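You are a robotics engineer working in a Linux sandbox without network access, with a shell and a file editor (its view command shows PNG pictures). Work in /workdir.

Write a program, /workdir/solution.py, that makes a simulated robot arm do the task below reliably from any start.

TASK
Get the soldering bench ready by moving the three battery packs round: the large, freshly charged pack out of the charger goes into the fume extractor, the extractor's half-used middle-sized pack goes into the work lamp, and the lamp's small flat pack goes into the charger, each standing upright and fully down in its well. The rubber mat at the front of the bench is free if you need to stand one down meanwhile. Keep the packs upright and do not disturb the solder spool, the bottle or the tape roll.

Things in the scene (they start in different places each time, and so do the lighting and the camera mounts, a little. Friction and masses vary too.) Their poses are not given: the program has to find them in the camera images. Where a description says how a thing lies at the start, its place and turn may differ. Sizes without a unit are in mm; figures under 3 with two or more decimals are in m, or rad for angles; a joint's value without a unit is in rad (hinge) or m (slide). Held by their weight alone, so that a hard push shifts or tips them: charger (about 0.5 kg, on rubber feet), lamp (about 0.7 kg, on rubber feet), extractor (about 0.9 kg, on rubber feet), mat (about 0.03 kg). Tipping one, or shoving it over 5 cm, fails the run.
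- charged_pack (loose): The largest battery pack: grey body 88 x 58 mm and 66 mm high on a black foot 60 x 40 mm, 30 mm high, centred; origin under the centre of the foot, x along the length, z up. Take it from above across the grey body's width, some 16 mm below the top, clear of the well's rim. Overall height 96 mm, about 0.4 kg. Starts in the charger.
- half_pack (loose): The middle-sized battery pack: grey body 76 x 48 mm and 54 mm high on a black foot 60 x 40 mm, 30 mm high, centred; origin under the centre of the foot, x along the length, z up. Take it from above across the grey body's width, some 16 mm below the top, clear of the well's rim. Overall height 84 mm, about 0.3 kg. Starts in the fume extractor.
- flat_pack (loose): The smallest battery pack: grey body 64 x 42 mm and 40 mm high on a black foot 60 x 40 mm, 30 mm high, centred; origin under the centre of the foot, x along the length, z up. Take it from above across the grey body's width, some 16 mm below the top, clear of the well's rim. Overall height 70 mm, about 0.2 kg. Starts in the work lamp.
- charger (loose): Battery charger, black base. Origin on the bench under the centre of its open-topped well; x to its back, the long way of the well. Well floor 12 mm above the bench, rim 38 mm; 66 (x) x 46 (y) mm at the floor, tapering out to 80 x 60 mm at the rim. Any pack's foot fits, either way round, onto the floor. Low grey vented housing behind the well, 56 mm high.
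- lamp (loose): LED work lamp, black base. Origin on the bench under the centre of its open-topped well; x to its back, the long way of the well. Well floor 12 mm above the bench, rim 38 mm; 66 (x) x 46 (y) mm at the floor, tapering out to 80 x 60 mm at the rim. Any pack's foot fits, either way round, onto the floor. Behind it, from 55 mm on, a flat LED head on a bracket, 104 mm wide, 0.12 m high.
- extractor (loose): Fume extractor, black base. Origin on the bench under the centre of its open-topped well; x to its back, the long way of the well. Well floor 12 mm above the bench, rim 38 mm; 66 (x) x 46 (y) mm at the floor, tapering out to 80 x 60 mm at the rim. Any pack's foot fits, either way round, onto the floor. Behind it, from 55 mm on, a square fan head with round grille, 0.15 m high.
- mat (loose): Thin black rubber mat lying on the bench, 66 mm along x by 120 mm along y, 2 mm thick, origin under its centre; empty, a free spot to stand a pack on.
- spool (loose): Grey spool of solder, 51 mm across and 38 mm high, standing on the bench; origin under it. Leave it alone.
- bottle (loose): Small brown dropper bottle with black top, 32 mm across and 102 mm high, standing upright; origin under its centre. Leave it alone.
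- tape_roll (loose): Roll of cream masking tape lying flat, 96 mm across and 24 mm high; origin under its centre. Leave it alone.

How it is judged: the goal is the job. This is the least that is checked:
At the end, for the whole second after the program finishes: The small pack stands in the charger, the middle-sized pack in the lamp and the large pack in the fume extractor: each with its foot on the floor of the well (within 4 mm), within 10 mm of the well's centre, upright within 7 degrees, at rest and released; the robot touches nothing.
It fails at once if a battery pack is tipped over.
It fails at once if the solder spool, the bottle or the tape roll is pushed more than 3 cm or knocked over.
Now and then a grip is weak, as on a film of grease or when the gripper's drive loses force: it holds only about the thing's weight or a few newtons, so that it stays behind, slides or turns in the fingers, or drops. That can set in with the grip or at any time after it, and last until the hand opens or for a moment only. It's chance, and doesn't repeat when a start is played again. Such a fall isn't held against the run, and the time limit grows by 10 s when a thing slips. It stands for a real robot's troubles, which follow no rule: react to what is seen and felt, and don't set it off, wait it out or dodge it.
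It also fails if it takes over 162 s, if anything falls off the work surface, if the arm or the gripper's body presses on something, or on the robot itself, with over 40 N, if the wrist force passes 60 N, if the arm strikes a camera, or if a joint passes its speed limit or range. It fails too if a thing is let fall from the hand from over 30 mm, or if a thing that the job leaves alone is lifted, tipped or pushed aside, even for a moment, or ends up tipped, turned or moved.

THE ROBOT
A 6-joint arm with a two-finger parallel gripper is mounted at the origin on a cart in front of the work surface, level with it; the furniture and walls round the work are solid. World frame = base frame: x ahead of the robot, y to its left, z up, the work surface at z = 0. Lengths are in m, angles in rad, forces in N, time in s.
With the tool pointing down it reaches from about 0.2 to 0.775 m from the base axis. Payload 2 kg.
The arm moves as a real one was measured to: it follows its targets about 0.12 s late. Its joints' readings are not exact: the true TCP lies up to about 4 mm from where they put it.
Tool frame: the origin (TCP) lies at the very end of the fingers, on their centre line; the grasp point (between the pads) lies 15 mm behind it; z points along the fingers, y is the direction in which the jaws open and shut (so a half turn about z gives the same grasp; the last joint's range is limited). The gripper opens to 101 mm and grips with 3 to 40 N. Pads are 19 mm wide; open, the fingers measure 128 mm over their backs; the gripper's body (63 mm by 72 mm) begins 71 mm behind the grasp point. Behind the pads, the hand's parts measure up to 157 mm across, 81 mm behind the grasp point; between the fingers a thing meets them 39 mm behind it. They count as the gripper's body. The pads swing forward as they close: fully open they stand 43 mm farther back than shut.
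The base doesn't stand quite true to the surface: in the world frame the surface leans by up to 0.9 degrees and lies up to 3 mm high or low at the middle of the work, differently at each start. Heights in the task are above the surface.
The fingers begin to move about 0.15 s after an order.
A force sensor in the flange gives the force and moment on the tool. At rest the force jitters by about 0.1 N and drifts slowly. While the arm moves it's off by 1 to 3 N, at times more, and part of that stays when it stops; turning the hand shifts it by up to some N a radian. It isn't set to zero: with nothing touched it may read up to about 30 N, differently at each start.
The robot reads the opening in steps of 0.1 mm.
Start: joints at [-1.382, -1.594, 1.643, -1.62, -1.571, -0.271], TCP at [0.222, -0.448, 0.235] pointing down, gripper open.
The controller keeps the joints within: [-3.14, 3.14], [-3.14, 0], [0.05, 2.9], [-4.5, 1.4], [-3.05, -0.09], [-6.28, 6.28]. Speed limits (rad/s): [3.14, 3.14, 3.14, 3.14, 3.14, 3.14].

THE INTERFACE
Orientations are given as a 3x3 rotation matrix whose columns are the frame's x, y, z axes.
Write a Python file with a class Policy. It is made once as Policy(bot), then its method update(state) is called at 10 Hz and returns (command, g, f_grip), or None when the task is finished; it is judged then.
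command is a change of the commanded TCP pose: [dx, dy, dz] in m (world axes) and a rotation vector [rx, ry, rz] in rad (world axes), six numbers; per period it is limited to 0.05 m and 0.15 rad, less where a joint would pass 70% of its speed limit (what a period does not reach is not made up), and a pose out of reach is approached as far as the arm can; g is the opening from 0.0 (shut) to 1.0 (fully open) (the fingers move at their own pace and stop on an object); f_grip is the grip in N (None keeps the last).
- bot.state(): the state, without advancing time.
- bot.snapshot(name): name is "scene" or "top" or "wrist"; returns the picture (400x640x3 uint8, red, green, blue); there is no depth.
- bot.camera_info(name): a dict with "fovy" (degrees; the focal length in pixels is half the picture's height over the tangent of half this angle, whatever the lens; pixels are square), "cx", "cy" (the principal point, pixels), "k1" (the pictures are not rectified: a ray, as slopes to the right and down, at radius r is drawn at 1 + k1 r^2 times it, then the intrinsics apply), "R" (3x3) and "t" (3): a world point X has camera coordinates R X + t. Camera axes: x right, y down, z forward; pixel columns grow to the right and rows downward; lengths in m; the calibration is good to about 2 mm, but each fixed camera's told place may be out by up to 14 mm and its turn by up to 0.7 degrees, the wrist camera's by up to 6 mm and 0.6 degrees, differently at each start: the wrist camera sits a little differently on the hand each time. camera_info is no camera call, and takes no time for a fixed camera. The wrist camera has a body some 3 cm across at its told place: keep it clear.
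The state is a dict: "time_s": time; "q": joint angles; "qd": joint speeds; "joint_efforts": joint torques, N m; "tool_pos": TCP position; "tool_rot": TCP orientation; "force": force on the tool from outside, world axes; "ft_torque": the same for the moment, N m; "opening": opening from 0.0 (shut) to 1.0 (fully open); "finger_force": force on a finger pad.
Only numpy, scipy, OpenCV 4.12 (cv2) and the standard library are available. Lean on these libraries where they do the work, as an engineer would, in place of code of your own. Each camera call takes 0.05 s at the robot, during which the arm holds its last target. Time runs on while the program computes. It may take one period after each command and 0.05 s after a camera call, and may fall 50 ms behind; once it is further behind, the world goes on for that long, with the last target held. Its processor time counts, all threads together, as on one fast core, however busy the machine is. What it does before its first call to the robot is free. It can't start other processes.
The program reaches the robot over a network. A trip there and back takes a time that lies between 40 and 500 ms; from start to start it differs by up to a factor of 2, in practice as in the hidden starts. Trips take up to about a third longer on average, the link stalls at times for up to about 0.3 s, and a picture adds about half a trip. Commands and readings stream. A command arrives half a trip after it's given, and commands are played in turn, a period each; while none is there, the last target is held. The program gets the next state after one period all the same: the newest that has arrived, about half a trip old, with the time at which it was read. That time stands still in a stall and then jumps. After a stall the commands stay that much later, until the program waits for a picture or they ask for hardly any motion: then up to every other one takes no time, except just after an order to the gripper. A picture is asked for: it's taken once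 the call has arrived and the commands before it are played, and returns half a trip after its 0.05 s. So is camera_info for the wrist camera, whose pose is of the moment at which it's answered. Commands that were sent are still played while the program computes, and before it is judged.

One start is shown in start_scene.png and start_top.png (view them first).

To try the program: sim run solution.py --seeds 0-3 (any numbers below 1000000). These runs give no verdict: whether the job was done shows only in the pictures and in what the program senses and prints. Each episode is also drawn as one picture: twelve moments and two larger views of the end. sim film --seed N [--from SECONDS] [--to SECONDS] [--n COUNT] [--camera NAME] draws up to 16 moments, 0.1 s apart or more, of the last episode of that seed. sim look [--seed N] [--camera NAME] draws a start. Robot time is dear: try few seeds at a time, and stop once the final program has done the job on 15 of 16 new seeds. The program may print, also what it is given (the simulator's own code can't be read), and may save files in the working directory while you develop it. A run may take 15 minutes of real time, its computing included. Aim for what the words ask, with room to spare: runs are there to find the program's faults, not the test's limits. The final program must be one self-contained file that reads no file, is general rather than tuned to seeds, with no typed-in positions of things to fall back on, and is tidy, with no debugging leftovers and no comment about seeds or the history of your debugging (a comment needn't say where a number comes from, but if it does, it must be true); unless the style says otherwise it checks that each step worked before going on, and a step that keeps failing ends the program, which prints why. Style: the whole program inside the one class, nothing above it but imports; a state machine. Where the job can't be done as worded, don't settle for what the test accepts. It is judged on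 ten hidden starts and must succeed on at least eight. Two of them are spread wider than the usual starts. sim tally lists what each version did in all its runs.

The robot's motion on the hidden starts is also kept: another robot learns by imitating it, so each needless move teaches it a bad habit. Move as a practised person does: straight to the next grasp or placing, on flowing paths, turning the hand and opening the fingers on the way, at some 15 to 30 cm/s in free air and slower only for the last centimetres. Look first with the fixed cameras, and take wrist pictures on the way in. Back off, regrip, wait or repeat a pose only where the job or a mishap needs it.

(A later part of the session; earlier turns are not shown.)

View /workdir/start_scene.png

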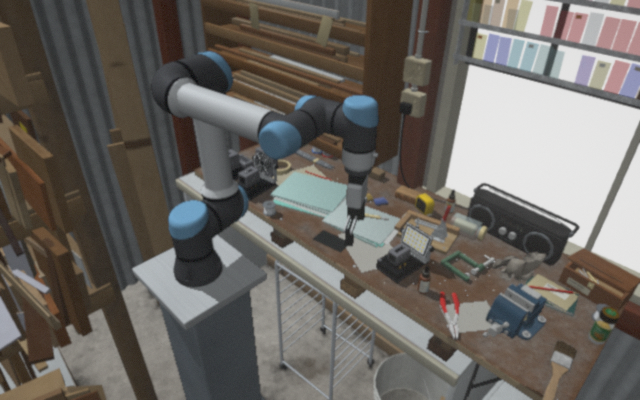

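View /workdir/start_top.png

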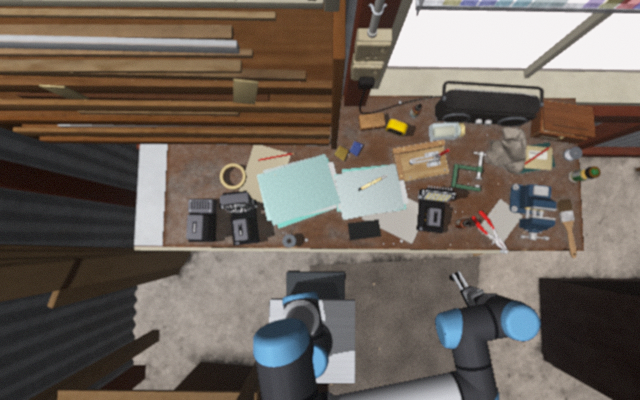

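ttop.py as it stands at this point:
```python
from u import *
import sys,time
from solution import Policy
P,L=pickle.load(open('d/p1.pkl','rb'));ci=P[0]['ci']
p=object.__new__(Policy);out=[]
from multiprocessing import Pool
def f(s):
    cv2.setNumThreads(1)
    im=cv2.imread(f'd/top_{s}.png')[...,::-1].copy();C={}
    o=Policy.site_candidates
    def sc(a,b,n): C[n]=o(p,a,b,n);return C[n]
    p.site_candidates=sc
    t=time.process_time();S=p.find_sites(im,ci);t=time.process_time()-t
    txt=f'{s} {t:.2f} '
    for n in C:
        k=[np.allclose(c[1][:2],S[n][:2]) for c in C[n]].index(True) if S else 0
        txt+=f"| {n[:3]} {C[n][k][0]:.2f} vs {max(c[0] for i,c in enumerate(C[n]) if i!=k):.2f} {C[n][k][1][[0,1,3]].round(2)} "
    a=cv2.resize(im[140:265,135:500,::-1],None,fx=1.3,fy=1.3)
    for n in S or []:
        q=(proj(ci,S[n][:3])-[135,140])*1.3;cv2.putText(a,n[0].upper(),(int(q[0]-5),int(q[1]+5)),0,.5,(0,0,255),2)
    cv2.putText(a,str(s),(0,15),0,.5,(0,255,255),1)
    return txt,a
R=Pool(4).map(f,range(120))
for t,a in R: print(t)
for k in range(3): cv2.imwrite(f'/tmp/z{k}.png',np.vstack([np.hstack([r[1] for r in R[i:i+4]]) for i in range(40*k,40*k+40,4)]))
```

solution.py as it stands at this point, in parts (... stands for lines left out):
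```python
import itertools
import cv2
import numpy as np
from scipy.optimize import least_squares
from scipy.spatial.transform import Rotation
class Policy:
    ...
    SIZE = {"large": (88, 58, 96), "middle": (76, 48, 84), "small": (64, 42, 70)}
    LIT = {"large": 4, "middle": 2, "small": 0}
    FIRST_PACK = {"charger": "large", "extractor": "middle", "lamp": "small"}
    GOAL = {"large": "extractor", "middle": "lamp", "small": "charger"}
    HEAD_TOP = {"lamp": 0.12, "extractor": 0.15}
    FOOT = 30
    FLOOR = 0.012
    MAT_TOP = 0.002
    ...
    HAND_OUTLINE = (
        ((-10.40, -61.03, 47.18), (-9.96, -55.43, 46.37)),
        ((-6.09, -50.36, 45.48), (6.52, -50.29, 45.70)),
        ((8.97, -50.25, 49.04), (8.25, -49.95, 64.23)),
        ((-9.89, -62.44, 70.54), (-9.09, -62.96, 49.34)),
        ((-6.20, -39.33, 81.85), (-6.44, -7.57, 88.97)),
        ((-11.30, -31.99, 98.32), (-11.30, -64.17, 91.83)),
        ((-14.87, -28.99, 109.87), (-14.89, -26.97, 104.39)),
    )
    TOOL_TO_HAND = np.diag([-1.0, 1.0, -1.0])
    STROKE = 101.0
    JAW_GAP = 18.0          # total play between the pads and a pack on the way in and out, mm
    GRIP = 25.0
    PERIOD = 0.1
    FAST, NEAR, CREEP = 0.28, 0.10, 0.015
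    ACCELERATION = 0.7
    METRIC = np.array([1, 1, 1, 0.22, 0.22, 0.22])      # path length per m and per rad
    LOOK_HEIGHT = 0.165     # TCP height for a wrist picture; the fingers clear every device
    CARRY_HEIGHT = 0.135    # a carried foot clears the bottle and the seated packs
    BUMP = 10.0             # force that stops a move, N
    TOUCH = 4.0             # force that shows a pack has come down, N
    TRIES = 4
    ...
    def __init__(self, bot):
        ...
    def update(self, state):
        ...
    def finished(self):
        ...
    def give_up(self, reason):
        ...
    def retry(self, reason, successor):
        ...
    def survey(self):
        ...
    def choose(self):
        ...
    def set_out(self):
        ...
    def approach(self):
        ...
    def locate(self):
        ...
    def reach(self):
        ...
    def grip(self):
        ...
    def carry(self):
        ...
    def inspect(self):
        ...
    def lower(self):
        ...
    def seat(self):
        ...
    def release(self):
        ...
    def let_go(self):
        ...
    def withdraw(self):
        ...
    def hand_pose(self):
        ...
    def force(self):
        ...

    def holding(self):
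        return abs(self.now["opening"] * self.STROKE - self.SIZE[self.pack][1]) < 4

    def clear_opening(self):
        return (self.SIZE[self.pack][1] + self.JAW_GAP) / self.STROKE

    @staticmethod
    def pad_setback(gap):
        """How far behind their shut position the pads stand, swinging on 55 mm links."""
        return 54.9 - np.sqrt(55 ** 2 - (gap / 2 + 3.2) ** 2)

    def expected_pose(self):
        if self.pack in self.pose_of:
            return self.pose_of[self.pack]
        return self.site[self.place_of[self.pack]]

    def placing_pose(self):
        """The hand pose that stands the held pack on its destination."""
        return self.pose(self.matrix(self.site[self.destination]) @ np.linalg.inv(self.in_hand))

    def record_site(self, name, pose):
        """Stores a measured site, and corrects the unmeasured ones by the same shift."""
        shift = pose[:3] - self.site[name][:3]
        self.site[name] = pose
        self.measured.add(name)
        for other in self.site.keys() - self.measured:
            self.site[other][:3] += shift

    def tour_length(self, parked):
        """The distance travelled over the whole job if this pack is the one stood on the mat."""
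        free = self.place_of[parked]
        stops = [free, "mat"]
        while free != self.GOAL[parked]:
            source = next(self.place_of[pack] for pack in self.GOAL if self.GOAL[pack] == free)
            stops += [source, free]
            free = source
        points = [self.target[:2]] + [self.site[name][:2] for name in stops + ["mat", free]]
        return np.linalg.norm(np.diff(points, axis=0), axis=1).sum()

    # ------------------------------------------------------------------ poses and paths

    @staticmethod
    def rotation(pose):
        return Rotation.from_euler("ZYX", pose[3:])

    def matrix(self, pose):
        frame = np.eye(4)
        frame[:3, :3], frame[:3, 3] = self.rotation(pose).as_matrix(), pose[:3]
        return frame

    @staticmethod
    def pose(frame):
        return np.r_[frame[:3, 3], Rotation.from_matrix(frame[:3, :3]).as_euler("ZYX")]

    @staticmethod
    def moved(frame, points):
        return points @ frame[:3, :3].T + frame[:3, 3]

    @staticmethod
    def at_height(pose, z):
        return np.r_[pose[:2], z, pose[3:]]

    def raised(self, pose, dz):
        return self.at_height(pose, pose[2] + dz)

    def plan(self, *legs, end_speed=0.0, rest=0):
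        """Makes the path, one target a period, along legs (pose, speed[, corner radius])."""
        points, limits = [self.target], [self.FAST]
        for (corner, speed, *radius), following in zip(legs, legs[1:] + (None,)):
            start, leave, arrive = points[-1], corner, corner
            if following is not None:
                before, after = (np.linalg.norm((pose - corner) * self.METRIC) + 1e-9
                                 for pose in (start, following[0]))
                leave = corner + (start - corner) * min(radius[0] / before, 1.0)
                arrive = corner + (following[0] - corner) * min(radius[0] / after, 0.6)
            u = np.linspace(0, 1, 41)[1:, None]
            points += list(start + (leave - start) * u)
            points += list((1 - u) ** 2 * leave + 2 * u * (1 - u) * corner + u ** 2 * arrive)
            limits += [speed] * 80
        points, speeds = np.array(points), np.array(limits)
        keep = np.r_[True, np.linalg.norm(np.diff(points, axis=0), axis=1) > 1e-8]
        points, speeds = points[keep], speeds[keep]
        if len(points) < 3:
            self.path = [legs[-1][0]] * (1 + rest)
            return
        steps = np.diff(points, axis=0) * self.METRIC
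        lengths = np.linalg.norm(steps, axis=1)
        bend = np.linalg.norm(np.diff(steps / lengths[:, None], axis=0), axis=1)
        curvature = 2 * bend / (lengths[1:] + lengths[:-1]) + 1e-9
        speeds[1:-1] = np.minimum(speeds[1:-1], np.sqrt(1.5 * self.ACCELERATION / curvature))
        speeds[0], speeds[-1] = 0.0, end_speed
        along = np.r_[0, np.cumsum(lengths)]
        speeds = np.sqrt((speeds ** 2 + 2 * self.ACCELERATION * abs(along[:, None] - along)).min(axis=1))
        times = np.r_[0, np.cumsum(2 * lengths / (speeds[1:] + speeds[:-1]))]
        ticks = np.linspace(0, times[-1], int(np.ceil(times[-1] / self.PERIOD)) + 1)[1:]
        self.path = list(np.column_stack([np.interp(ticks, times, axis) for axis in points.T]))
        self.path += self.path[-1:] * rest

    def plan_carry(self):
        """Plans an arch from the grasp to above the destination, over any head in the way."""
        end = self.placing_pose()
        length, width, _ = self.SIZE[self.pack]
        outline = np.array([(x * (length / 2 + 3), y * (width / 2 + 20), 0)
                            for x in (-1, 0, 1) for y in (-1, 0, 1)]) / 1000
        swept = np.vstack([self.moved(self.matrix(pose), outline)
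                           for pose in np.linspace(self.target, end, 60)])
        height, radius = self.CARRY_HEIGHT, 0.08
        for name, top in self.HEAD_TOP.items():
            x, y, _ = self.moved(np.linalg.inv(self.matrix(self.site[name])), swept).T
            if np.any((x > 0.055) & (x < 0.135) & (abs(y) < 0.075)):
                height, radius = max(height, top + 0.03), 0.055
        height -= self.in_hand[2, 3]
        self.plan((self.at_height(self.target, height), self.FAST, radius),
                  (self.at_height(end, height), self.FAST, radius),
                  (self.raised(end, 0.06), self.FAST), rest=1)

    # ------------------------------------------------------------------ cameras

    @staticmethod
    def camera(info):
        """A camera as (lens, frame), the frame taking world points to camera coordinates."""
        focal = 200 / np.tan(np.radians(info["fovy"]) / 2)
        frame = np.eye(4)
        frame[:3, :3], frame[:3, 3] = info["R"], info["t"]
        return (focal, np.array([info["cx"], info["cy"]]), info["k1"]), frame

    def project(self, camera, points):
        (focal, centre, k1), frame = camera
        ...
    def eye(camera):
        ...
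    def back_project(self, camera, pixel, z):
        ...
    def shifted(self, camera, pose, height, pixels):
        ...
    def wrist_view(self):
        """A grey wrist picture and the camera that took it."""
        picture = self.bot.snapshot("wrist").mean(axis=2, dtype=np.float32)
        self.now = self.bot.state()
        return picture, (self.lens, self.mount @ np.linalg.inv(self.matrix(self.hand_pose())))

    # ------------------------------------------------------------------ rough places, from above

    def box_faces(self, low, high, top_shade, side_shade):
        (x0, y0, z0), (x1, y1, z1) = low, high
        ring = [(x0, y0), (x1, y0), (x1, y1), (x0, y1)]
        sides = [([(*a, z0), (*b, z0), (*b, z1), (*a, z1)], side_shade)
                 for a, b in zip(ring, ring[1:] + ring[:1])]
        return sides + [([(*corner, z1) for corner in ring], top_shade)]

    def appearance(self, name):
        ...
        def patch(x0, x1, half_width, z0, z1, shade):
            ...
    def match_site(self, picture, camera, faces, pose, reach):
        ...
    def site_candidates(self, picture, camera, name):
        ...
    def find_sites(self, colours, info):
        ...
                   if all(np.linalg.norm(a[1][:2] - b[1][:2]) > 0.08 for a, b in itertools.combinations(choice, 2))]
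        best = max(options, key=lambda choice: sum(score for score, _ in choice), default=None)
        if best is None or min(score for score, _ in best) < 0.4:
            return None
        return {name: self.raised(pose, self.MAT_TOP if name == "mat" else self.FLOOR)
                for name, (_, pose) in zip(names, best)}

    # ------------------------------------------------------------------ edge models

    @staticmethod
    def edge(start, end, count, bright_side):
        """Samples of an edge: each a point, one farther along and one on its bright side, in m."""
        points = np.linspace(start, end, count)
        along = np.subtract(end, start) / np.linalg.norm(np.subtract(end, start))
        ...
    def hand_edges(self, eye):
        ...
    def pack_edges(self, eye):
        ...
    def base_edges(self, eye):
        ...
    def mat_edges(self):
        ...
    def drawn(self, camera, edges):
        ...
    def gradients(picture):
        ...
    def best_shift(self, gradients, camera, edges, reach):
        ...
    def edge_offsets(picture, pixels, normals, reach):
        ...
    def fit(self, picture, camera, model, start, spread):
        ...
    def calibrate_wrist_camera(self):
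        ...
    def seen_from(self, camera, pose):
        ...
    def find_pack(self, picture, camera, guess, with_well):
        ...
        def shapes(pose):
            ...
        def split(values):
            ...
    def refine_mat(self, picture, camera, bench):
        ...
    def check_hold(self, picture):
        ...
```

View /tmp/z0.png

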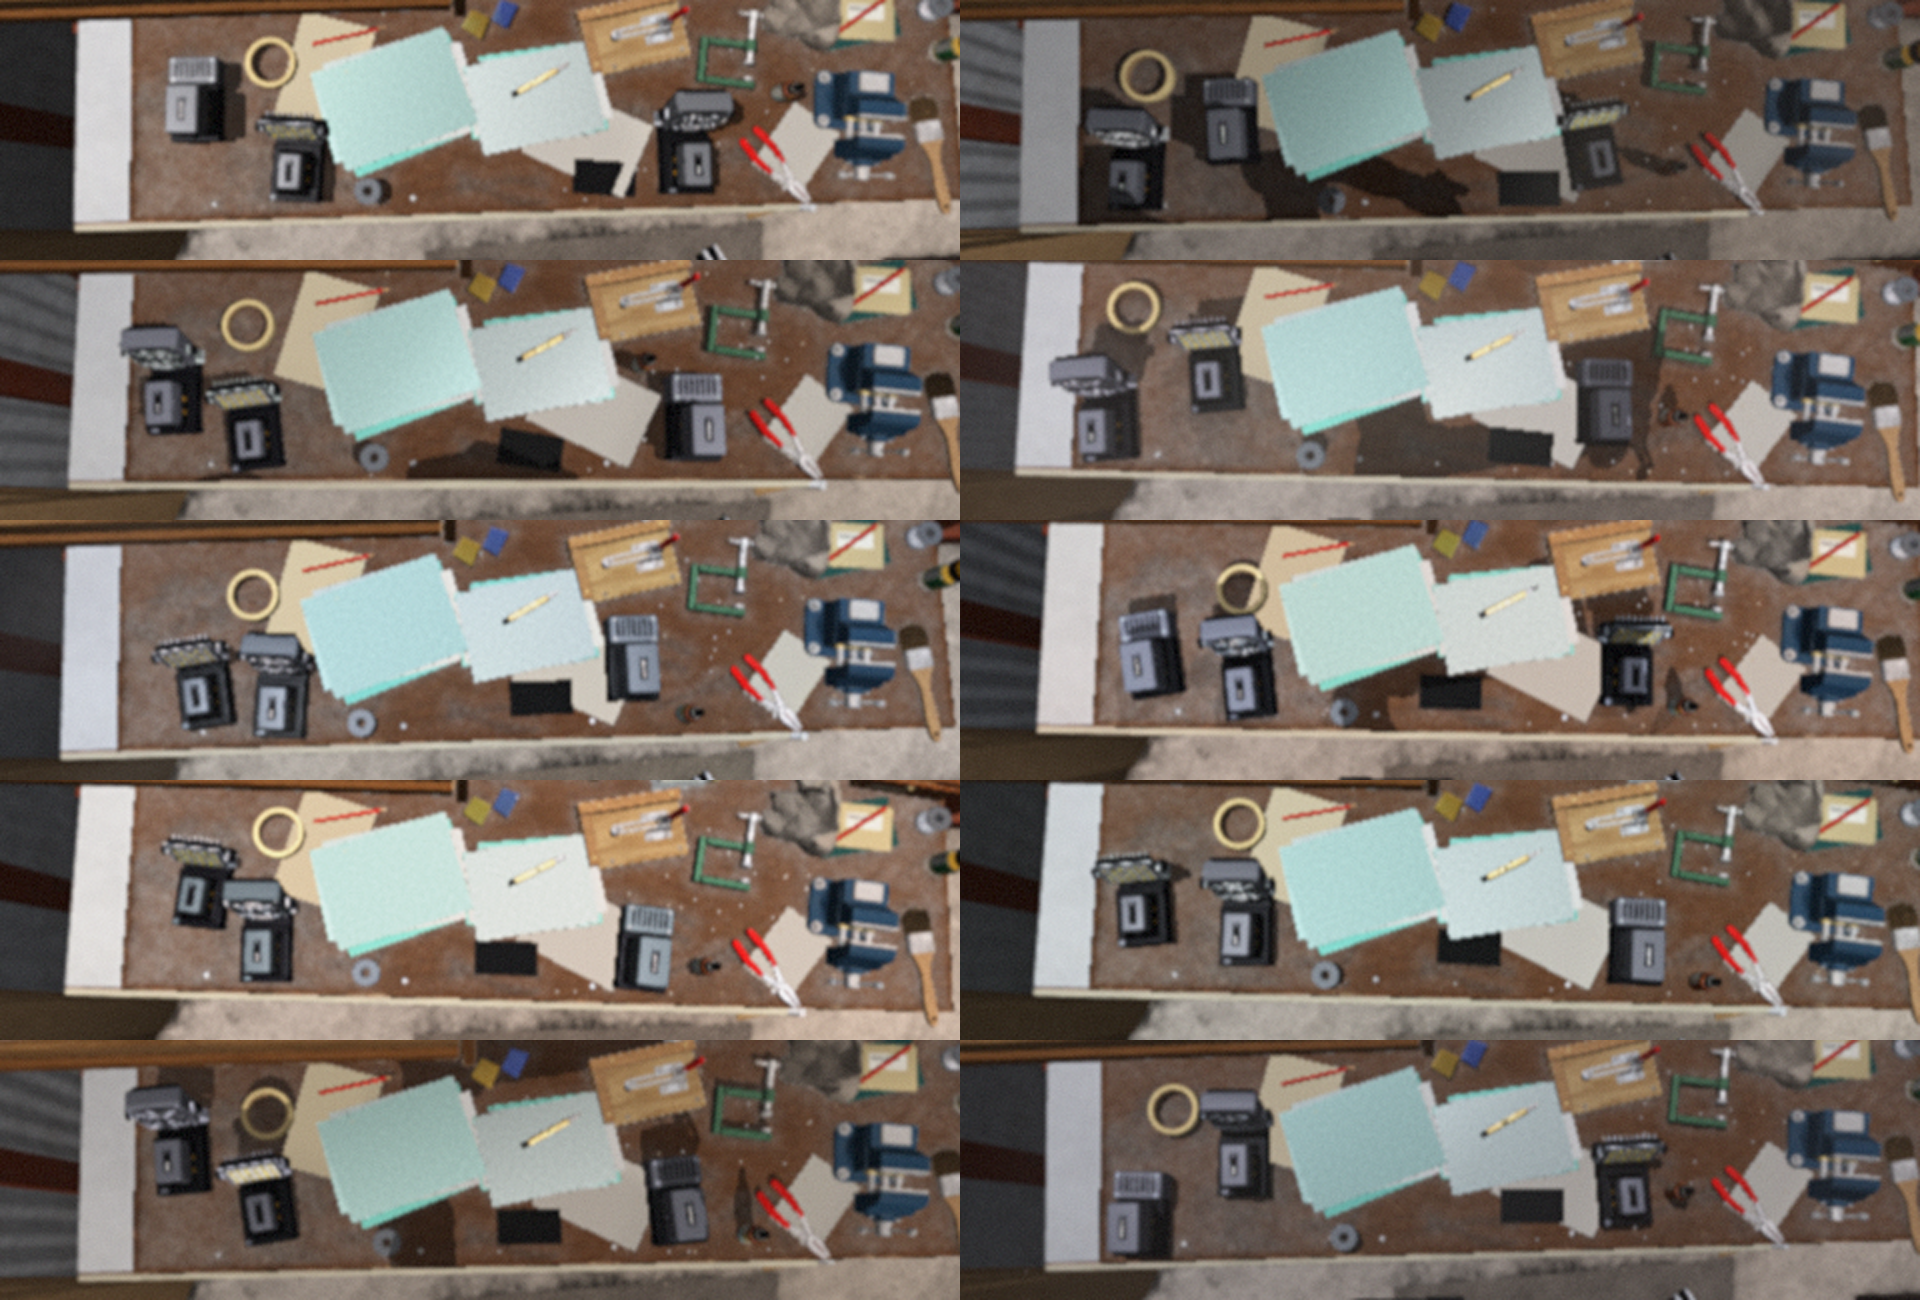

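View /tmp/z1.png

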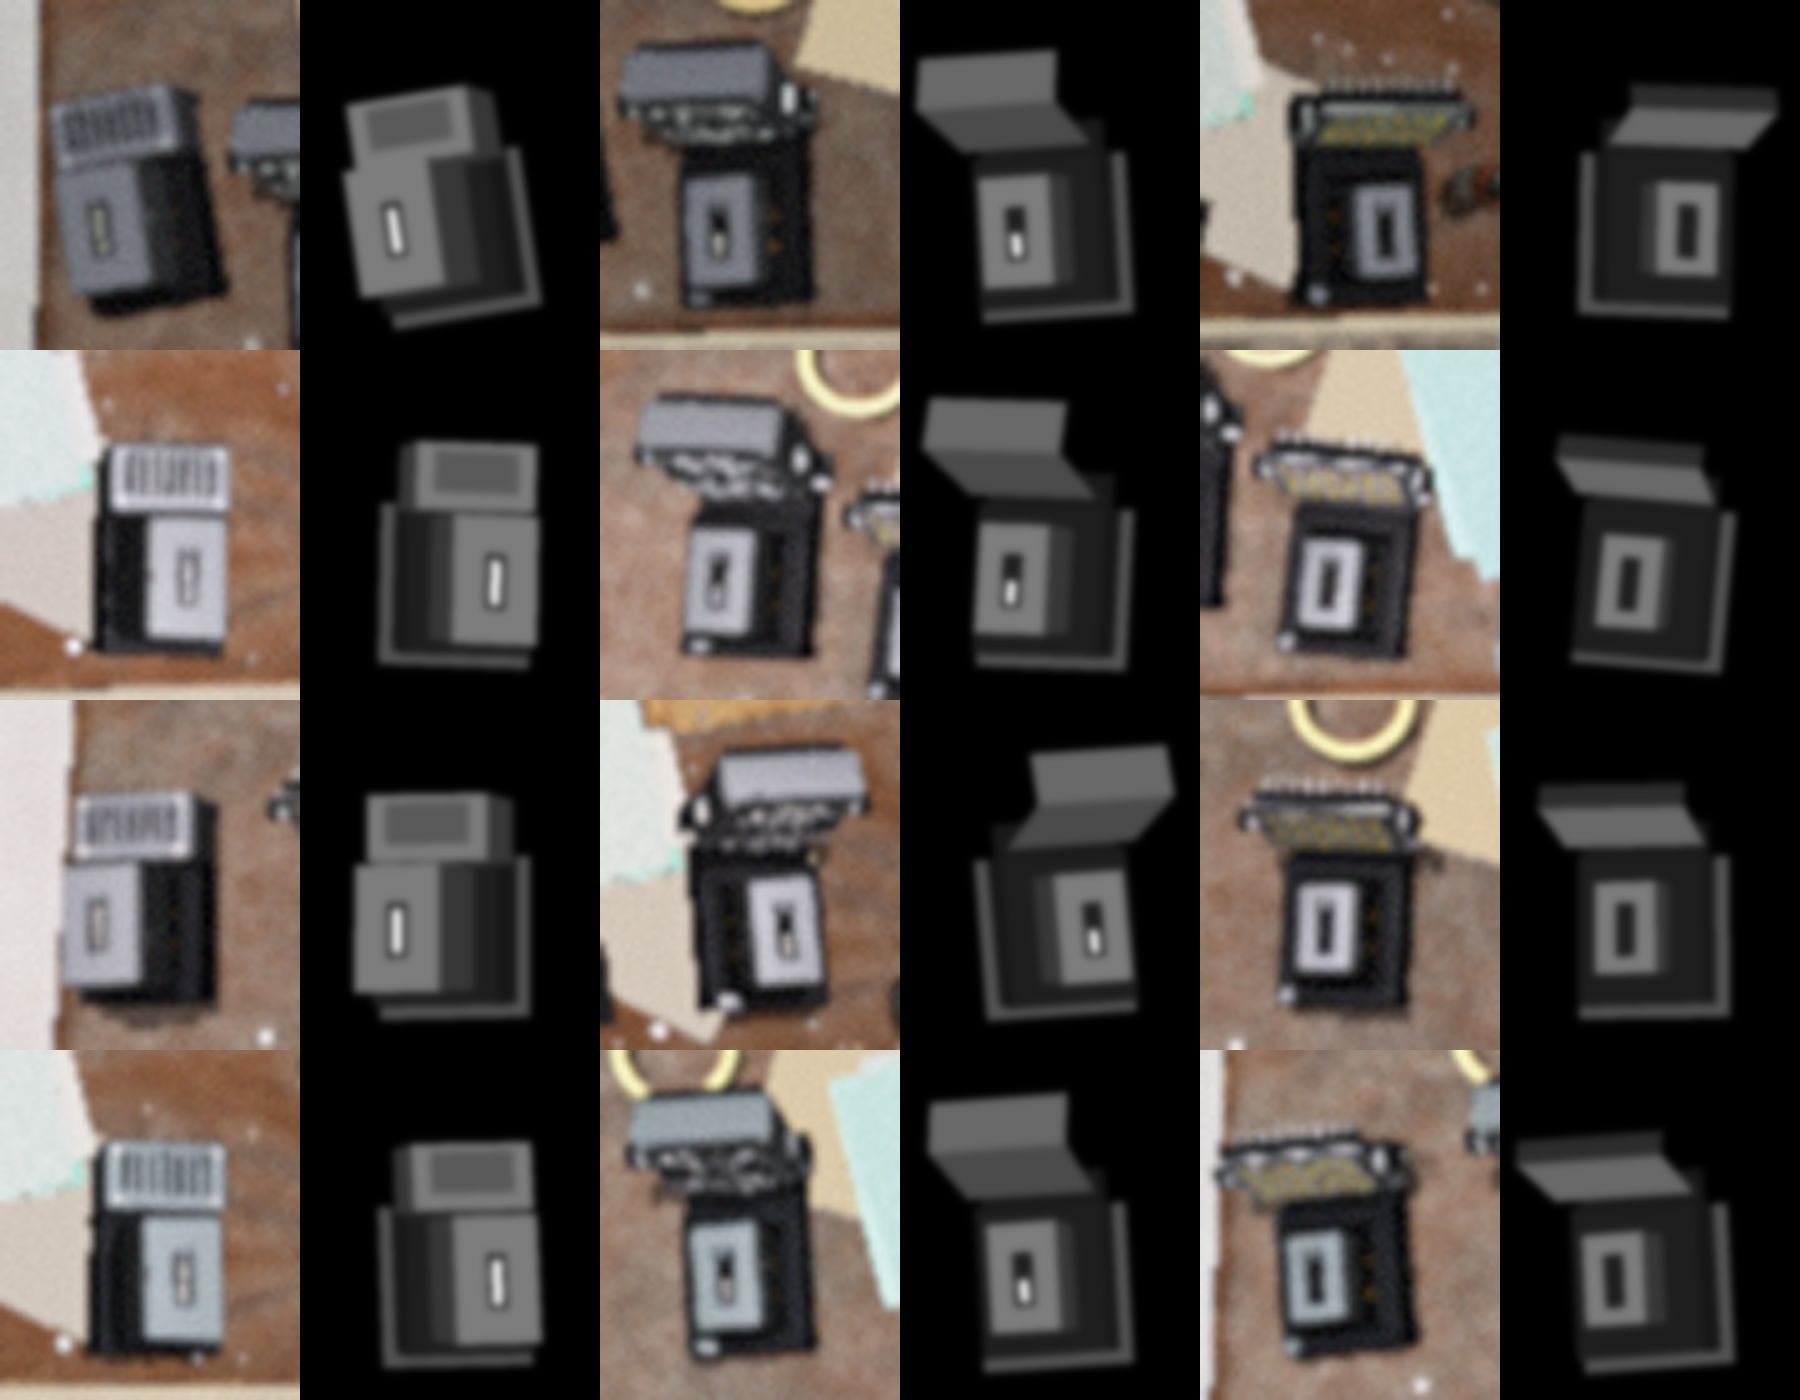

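```bash
cd /workdir; python3 - <<'E'
s=open('solution.py').read()
a=s.index("    def box_faces");b=s.index("    # ------------------------------------------------------------------ edge models")
s=s[:a]+'''    @staticmethod
    def contrast(grey, warmth):
        """Local contrast in brightness and in brownness, which lighting changes little."""
        layers = cv2.GaussianBlur(np.dstack([3.0 * np.log(grey + 10), 6.0 * warmth]), (0, 0), 0.6)
        return np.tanh(layers - cv2.GaussianBlur(layers, (0, 0), 4.0)).astype(np.float32)

    def appearance(self, name):
        """Quadrilaterals with their brightness, in drawing order, for a site seen from above."""
        def patch(x0, x1, half_width, z0, z1, shade):
            return [([(x0, -half_width, z0), (x1, -half_width, z1),
                      (x1, half_width, z1), (x0, half_width, z0)], shade)]

        def box(x0, x1, half_width, z0, z1, shade):
            sides = [([(x0, y, z0), (x1, y, z0), (x1, y, z1), (x0, y, z1)], 25) for y in (-half_width, half_width)]
            return patch(x0, x1, half_width, z0, z0, 25) + sides + patch(x0, x1, half_width, z1, z1, shade)

        if name == "mat":
            return patch(-33, 33, 60, 2, 2, 30)
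        pack = self.FIRST_PACK[name]
        length, width, height = self.SIZE[pack]
        top = height + 12
        faces = box(-55, 55, 46, 0, 38, 30)
        if name == "charger":
            faces += box(53, 98, 43, 0, 56, 125) + patch(62, 92, 30, 56, 56, 80)
        else:
            faces += box(55, 85, 52, 0, 90, 30)
        faces += box(-length / 2, length / 2, width / 2, 42, top, 120) + patch(-20, 17, 6.5, top, top, 30)
        if self.LIT[pack]:
            faces += patch(-17, -17 + 7.5 * self.LIT[pack], 3, top, top, 200)
        if name == "lamp":
            faces += patch(60, 82, 48, 55, 120, 115) + patch(82, 94, 52, 120, 116, 30)
        if name == "extractor":
            faces += patch(60, 85, 46, 60, 150, 65) + patch(85, 120, 46, 150, 140, 105)
        return faces

    def match_site(self, picture, camera, faces, pose, reach):
        """Correlates a drawing at the pose with the picture up to some pixels away."""
        corners = np.array([quad for quad, _ in faces]) / 1000
        quads = self.project(camera, self.moved(self.matrix(pose), corners))
        corner = np.floor(quads.min(axis=(0, 1))).astype(int) - 6
        size = np.ceil(quads.max(axis=(0, 1))).astype(int) + 7 - corner
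        drawing = np.full((3 * size[1], 3 * size[0], 2), (85, 0.2), np.float32)
        for quad, (_, shade) in zip(quads, faces):
            cv2.fillConvexPoly(drawing, np.rint(3 * (quad - corner) + 1).astype(np.int32), (shade, 0))
        drawing = cv2.GaussianBlur(cv2.resize(drawing, size, interpolation=cv2.INTER_AREA), (0, 0), 0.7)
        template = self.contrast(*cv2.split(drawing))[4:-4, 4:-4]
        low, high = np.maximum(corner + 4 - reach, 0), np.maximum(corner + size - 4 + reach, 0)
        window = picture[low[1]:high[1], low[0]:high[0]]
        if window.shape[0] < template.shape[0] or window.shape[1] < template.shape[1]:
            return -1.0, pose
        _, score, _, best = cv2.minMaxLoc(cv2.matchTemplate(window, template, cv2.TM_CCOEFF_NORMED))
        return score, self.shifted(camera, pose, 0.0, low + best - corner - 4)

    def site_candidates(self, picture, camera, name):
        """The best few (score, pose) for a device or the mat within the arm's reach."""
        faces = self.appearance(name)
        rough = [self.match_site(picture, camera, faces, np.array([x, y, 0, yaw, 0, 0]), 33)
                 for x in (0.37, 0.59) for y in np.linspace(-0.55, 0.55, 6)
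                 for yaw in np.linspace(-0.6, 0.6, 5)]
        found = []
        for _, pose in sorted(rough, key=lambda match: -match[0]):
            if len(found) < 4 and all(np.linalg.norm(pose[:2] - other[:2]) > 0.06 for _, other in found):
                turns = [pose + [0, 0, 0, turn, 0, 0] for turn in np.linspace(-0.18, 0.18, 7)]
                found.append(max((self.match_site(picture, camera, faces, turned, 4) for turned in turns),
                                 key=lambda match: match[0]))
        return found

    def find_sites(self, colours, info):
        """The arrangement of the three devices and the mat that fits the top picture best."""
        red, green, blue = cv2.split(colours.astype(np.float32))
        picture = self.contrast((red + green + blue) / 3, (red - blue) / (red + blue + 20))
        names = [*self.FIRST_PACK, "mat"]
        candidates = [self.site_candidates(picture, self.camera(info), name) for name in names]
        options = [choice for choice in itertools.product(*candidates)
                   if all(np.linalg.norm(a[1][:2] - b[1][:2]) > 0.08 for a, b in itertools.combinations(choice, 2))]
        best = max(options, key=lambda choice: sum(score for score, _ in choice), default=None)
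        if best is None or min(score for score, _ in best) < 0.35:
            return None
        return {name: self.raised(pose, self.MAT_TOP if name == "mat" else self.FLOOR)
                for name, (_, pose) in zip(names, best)}

'''+s[b:]
open('solution.py','w').write(s)
s=open('ttop.py').read()
s=s.replace("    a=cv2.resize(im[140","""    O=sorted([sum(c[0] for c in ch) for ch in itertools.product(*C.values()) if all(np.linalg.norm(a[1][:2]-b[1][:2])>.08 for a,b in itertools.combinations(ch,2))])
    txt=f'{O[-1]-O[-2]:.2f} '+txt
    a=cv2.resize(im[140""").replace("sys,time","sys,time,itertools").replace("for t,a in R: print(t)","for t in sorted(r[0] for r in R)[:22]+[R[1][0]]: print(t)")
open('ttop.py','w').write(s)
E
OMP_NUM_THREADS=1 python3 ttop.py
```

```text
0.02 74 0.50 | cha 0.79 vs 0.42 [ 0.4  -0.49  0.  ] | ext 0.50 vs 0.44 [0.47 0.47 0.  ] | lam 0.65 vs 0.49 [0.4  0.31 0.06] | mat 0.59 vs 0.57 [ 0.36 -0.19 -0.18] 
0.07 20 0.52 | cha 0.59 vs 0.44 [0.48 0.28 0.06] | ext 0.36 vs 0.41 [0.37 0.57 0.  ] | lam 0.71 vs 0.49 [ 0.42 -0.38  0.12] | mat 0.72 vs 0.51 [ 0.37 -0.26  0.  ] 
0.08 28 0.50 | cha 0.82 vs 0.45 [0.41 0.45 0.06] | ext 0.58 vs 0.58 [ 0.41 -0.47  0.12] | lam 0.71 vs 0.48 [0.42 0.28 0.06] | mat 0.62 vs 0.54 [ 0.38 -0.28 -0.18] 
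0.10 2 0.54 | cha 0.80 vs 0.41 [ 0.52  0.43 -0.06] | ext 0.57 vs 0.53 [ 0.41 -0.47  0.  ] | lam 0.59 vs 0.59 [ 0.41  0.24 -0.06] | mat 0.48 vs 0.41 [ 0.38 -0.33 -0.12] 
0.14 77 0.48 | cha 0.76 vs 0.43 [ 0.45  0.29 -0.06] | ext 0.50 vs 0.38 [ 0.46  0.43 -0.06] | lam 0.61 vs 0.58 [ 0.4  -0.43  0.06] | mat 0.70 vs 0.51 [ 0.4  -0.27 -0.06] 
0.14 96 0.50 | cha 0.76 vs 0.34 [ 0.48  0.47 -0.06] | ext 0.56 vs 0.48 [ 0.38 -0.46 -0.06] | lam 0.63 vs 0.50 [0.45 0.3  0.12] | mat 0.66 vs 0.52 [ 0.38 -0.2  -0.24] 
0.15 106 0.50 | cha 0.78 vs 0.44 [0.42 0.31 0.06] | ext 0.46 vs 0.52 [0.42 0.53 0.12] | lam 0.62 vs 0.49 [ 0.38 -0.39  0.  ] | mat 0.77 vs 0.55 [ 0.36 -0.25 -0.18] 
0.16 100 0.52 | cha 0.78 vs 0.46 [ 0.41 -0.38 -0.12] | ext 0.62 vs 0.50 [ 0.47  0.44 -0.12] | lam 0.59 vs 0.48 [0.43 0.29 0.06] | mat 0.73 vs 0.57 [ 0.37 -0.2  -0.24] 
0.16 21 0.54 | cha 0.78 vs 0.45 [ 0.39  0.26 -0.12] | ext 0.50 vs 0.61 [0.5 0.5 0. ] | lam 0.62 vs 0.53 [ 0.35 -0.4  -0.06] | mat 0.72 vs 0.44 [ 0.34 -0.17 -0.12] 
0.17 92 0.50 | cha 0.72 vs 0.45 [0.41 0.49 0.  ] | ext 0.57 vs 0.54 [0.41 0.33 0.12] | lam 0.67 vs 0.50 [ 0.41 -0.49  0.06] | mat 0.62 vs 0.45 [ 0.37 -0.3   0.  ] 
0.18 103 0.51 | cha 0.80 vs 0.48 [ 0.4  -0.38  0.12] | ext 0.53 vs 0.58 [0.4  0.51 0.06] | lam 0.73 vs 0.56 [0.46 0.29 0.06] | mat 0.82 vs 0.44 [ 0.37 -0.13  0.  ] 
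0.18 17 0.54 | cha 0.84 vs 0.45 [ 0.41 -0.5  -0.12] | ext 0.65 vs 0.50 [0.46 0.29 0.12] | lam 0.58 vs 0.59 [0.51 0.49 0.12] | mat 0.68 vs 0.47 [ 0.38 -0.16 -0.18] 
0.18 22 0.52 | cha 0.80 vs 0.51 [ 0.37 -0.39  0.06] | ext 0.55 vs 0.59 [ 0.46  0.49 -0.12] | lam 0.75 vs 0.61 [0.43 0.29 0.12] | mat 0.75 vs 0.39 [ 0.34 -0.24 -0.18] 
0.18 42 0.49 | cha 0.85 vs 0.45 [0.55 0.42 0.  ] | ext 0.63 vs 0.55 [ 0.37 -0.39  0.06] | lam 0.69 vs 0.59 [ 0.43  0.28 -0.06] | mat 0.73 vs 0.55 [ 0.36 -0.11  0.18] 
0.19 12 0.51 | cha 0.79 vs 0.49 [ 0.38 -0.39 -0.12] | ext 0.57 vs 0.54 [0.41 0.3  0.  ] | lam 0.60 vs 0.58 [ 0.51  0.42 -0.12] | mat 0.79 vs 0.41 [ 0.39 -0.14  0.  ] 
0.19 30 0.50 | cha 0.76 vs 0.42 [ 0.41 -0.4   0.06] | ext 0.60 vs 0.55 [0.45 0.42 0.  ] | lam 0.69 vs 0.61 [ 0.4   0.24 -0.12] | mat 0.69 vs 0.49 [ 0.38 -0.21 -0.24] 
0.19 50 0.51 | cha 0.71 vs 0.42 [ 0.39 -0.47  0.12] | ext 0.50 vs 0.44 [ 0.51  0.44 -0.12] | lam 0.69 vs 0.46 [ 0.41  0.32 -0.18] | mat 0.73 vs 0.47 [ 0.37 -0.28 -0.18] 
0.19 51 0.51 | cha 0.79 vs 0.57 [ 0.4  -0.39  0.  ] | ext 0.65 vs 0.54 [ 0.52  0.46 -0.18] | lam 0.73 vs 0.59 [0.43 0.31 0.  ] | mat 0.62 vs 0.43 [ 0.41 -0.13  0.06] 
0.19 65 0.50 | cha 0.77 vs 0.43 [ 0.41 -0.41 -0.06] | ext 0.47 vs 0.50 [ 0.41  0.49 -0.12] | lam 0.71 vs 0.53 [ 0.38  0.26 -0.12] | mat 0.76 vs 0.47 [ 0.38 -0.26 -0.12] 
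0.19 90 0.50 | cha 0.66 vs 0.42 [ 0.43 -0.4   0.  ] | ext 0.50 vs 0.51 [0.41 0.51 0.06] | lam 0.75 vs 0.50 [0.5  0.32 0.12] | mat 0.75 vs 0.43 [ 0.37 -0.24 -0.06] 
0.20 108 0.50 | cha 0.79 vs 0.39 [ 0.39 -0.45 -0.06] | ext 0.62 vs 0.51 [0.44 0.26 0.  ] | lam 0.64 vs 0.57 [0.48 0.45 0.06] | mat 0.59 vs 0.40 [ 0.41 -0.15 -0.06] 
0.20 11 0.51 | cha 0.69 vs 0.47 [0.47 0.49 0.  ] | ext 0.66 vs 0.48 [0.39 0.27 0.  ] | lam 0.62 vs 0.62 [ 0.36 -0.4   0.  ] | mat 0.77 vs 0.49 [ 0.34 -0.24 -0.06] 
0.26 1 0.55 | cha 0.76 vs 0.49 [0.45 0.49 0.12] | ext 0.65 vs 0.48 [0.41 0.34 0.  ] | lam 0.66 vs 0.60 [ 0.4  -0.41 -0.06] | mat 0.77 vs 0.51 [ 0.4  -0.23 -0.24]
```

```bash
cd /workdir; python3 - <<'E'
s=open('solution.py').read()
s=s.replace('''            faces += patch(60, 85, 46, 60, 150, 65) + patch(85, 120, 46, 150, 140, 105)
''','''            faces += box(80, 118, 48, 60, 140, 25)
            faces += patch(64, 85, 44, 70, 150, 75) + patch(85, 120, 46, 150, 140, 110)
''')
s=s.replace('''    def site_candidates(self, picture, camera, name):
        """The best few (score, pose) for a device or the mat within the arm's reach."""
        faces''','''    def off_colour(self, tint, camera, pose):
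        """How far the footprint of a site at the pose is from plain black or grey."""
        grid = np.array(list(itertools.product(np.linspace(-0.027, 0.027, 7), np.linspace(-0.04, 0.04, 9), [0.0])))
        pixels = self.project(camera, self.moved(self.matrix(pose), grid)).astype(np.float32)
        return float(np.median(cv2.remap(tint, pixels[None], None, cv2.INTER_LINEAR, borderValue=1.0)))

    def site_candidates(self, picture, tint, camera, name):
        """The best few (score, pose) for a device or the mat within the arm's reach."""
        faces''')
s=s.replace('''                found.append(max((self.match_site(picture, camera, faces, turned, 4) for turned in turns),
                                 key=lambda match: match[0]))
''','''                score, pose = max((self.match_site(picture, camera, faces, turned, 4) for turned in turns),
                                  key=lambda match: match[0])
                found.append((score - 2 * self.off_colour(tint, camera, pose), pose))
''')
s=s.replace('''        picture = self.contrast((red + green + blue) / 3, (red - blue) / (red + blue + 20))
''','''        warmth = (red - blue) / (red + blue + 20)
        picture = self.contrast((red + green + blue) / 3, warmth)
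        tint = np.maximum(abs(cv2.blur(warmth, (3, 3))) - 0.06, 0)
''').replace("self.site_candidates(picture, self.camera","self.site_candidates(picture, tint, self.camera")
open('solution.py','w').write(s)
s=open('ttop.py').read()
s=s.replace("sc(a,b,n): C[n]=o(p,a,b,n)","sc(a,t,b,n): C[n]=o(p,a,t,b,n)").replace("{C[n][k][1][[0,1,3]].round(2)} ","{C[n][k][1][[0,1]].round(2)}{max((c for i,c in enumerate(C[n]) if i!=k),key=lambda c:c[0])[1][:2].round(2)}").replace(":22]",":12]")
open('ttop.py','w').write(s)
E
OMP_NUM_THREADS=1 python3 ttop.py
```

View /tmp/z2.png

```text
0.02 20 0.52 | cha 0.59 vs 0.44 [0.48 0.28][ 0.43 -0.38]| ext 0.44 vs 0.28 [ 0.42 -0.38][ 0.51 -0.37]| lam 0.71 vs 0.49 [ 0.42 -0.38][0.4  0.47]| mat 0.72 vs 0.45 [ 0.37 -0.26][0.51 0.48]
0.03 74 0.55 | cha 0.79 vs 0.42 [ 0.4  -0.49][0.47 0.47]| ext 0.50 vs 0.38 [0.46 0.47][0.4  0.31]| lam 0.65 vs 0.49 [0.4  0.31][0.47 0.47]| mat 0.59 vs 0.56 [ 0.36 -0.19][0.26 0.02]
0.14 96 0.50 | cha 0.76 vs 0.34 [0.48 0.47][0.46 0.3 ]| ext 0.56 vs 0.47 [ 0.38 -0.46][0.44 0.3 ]| lam 0.63 vs 0.50 [0.45 0.3 ][ 0.38 -0.46]| mat 0.66 vs 0.52 [ 0.38 -0.2 ][0.28 0.04]
0.16 21 0.53 | cha 0.78 vs 0.45 [0.39 0.26][ 0.36 -0.4 ]| ext 0.49 vs 0.53 [0.49 0.5 ][0.38 0.26]| lam 0.62 vs 0.53 [ 0.35 -0.4 ][0.5 0.5]| mat 0.72 vs 0.44 [ 0.34 -0.17][0.47 0.51]
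0.16 28 0.52 | cha 0.81 vs 0.44 [0.41 0.45][ 0.41 -0.46]| ext 0.60 vs 0.48 [ 0.41 -0.46][0.41 0.45]| lam 0.69 vs 0.48 [0.42 0.28][0.4  0.45]| mat 0.62 vs 0.46 [ 0.38 -0.28][0.27 0.04]
0.16 77 0.52 | cha 0.76 vs 0.43 [0.45 0.29][0.46 0.43]| ext 0.50 vs 0.36 [0.46 0.43][ 0.4  -0.43]| lam 0.61 vs 0.58 [ 0.4  -0.43][0.46 0.44]| mat 0.70 vs 0.51 [ 0.4  -0.27][0.49 0.44]
0.17 106 0.51 | cha 0.78 vs 0.44 [0.42 0.31][ 0.39 -0.39]| ext 0.49 vs 0.46 [0.42 0.52][0.42 0.32]| lam 0.62 vs 0.49 [ 0.38 -0.39][0.42 0.53]| mat 0.77 vs 0.55 [ 0.36 -0.25][0.25 0.05]
0.17 11 0.53 | cha 0.69 vs 0.47 [0.47 0.49][0.39 0.27]| ext 0.65 vs 0.47 [0.39 0.27][ 0.36 -0.39]| lam 0.61 vs 0.62 [ 0.36 -0.4 ][0.39 0.27]| mat 0.77 vs 0.44 [ 0.34 -0.24][0.44 0.51]
0.18 100 0.52 | cha 0.78 vs 0.46 [ 0.41 -0.38][0.46 0.44]| ext 0.61 vs 0.43 [0.47 0.44][ 0.41 -0.38]| lam 0.59 vs 0.48 [0.43 0.29][0.47 0.45]| mat 0.73 vs 0.55 [ 0.37 -0.2 ][0.26 0.06]
0.18 27 0.52 | cha 0.80 vs 0.45 [0.45 0.35][0.45 0.51]| ext 0.51 vs 0.47 [0.45 0.51][0.45 0.35]| lam 0.66 vs 0.56 [ 0.38 -0.45][0.45 0.51]| mat 0.77 vs 0.50 [ 0.41 -0.16][0.43 0.52]
0.19 30 0.53 | cha 0.76 vs 0.42 [ 0.41 -0.4 ][0.45 0.42]| ext 0.59 vs 0.51 [0.45 0.42][ 0.41 -0.4 ]| lam 0.69 vs 0.61 [0.4  0.24][0.45 0.42]| mat 0.69 vs 0.49 [ 0.38 -0.21][0.28 0.03]
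0.20 108 0.50 | cha 0.79 vs 0.39 [ 0.39 -0.45][0.48 0.45]| ext 0.64 vs 0.44 [0.44 0.26][ 0.39 -0.45]| lam 0.64 vs 0.57 [0.48 0.45][0.44 0.26]| mat 0.59 vs 0.40 [ 0.41 -0.15][0.28 0.08]
0.26 1 0.57 | cha 0.76 vs 0.49 [0.45 0.49][0.41 0.34]| ext 0.64 vs 0.44 [0.41 0.34][ 0.39 -0.4 ]| lam 0.66 vs 0.60 [ 0.4  -0.41][0.41 0.34]| mat 0.77 vs 0.31 [ 0.4  -0.23][ 0.28 -0.43]
```

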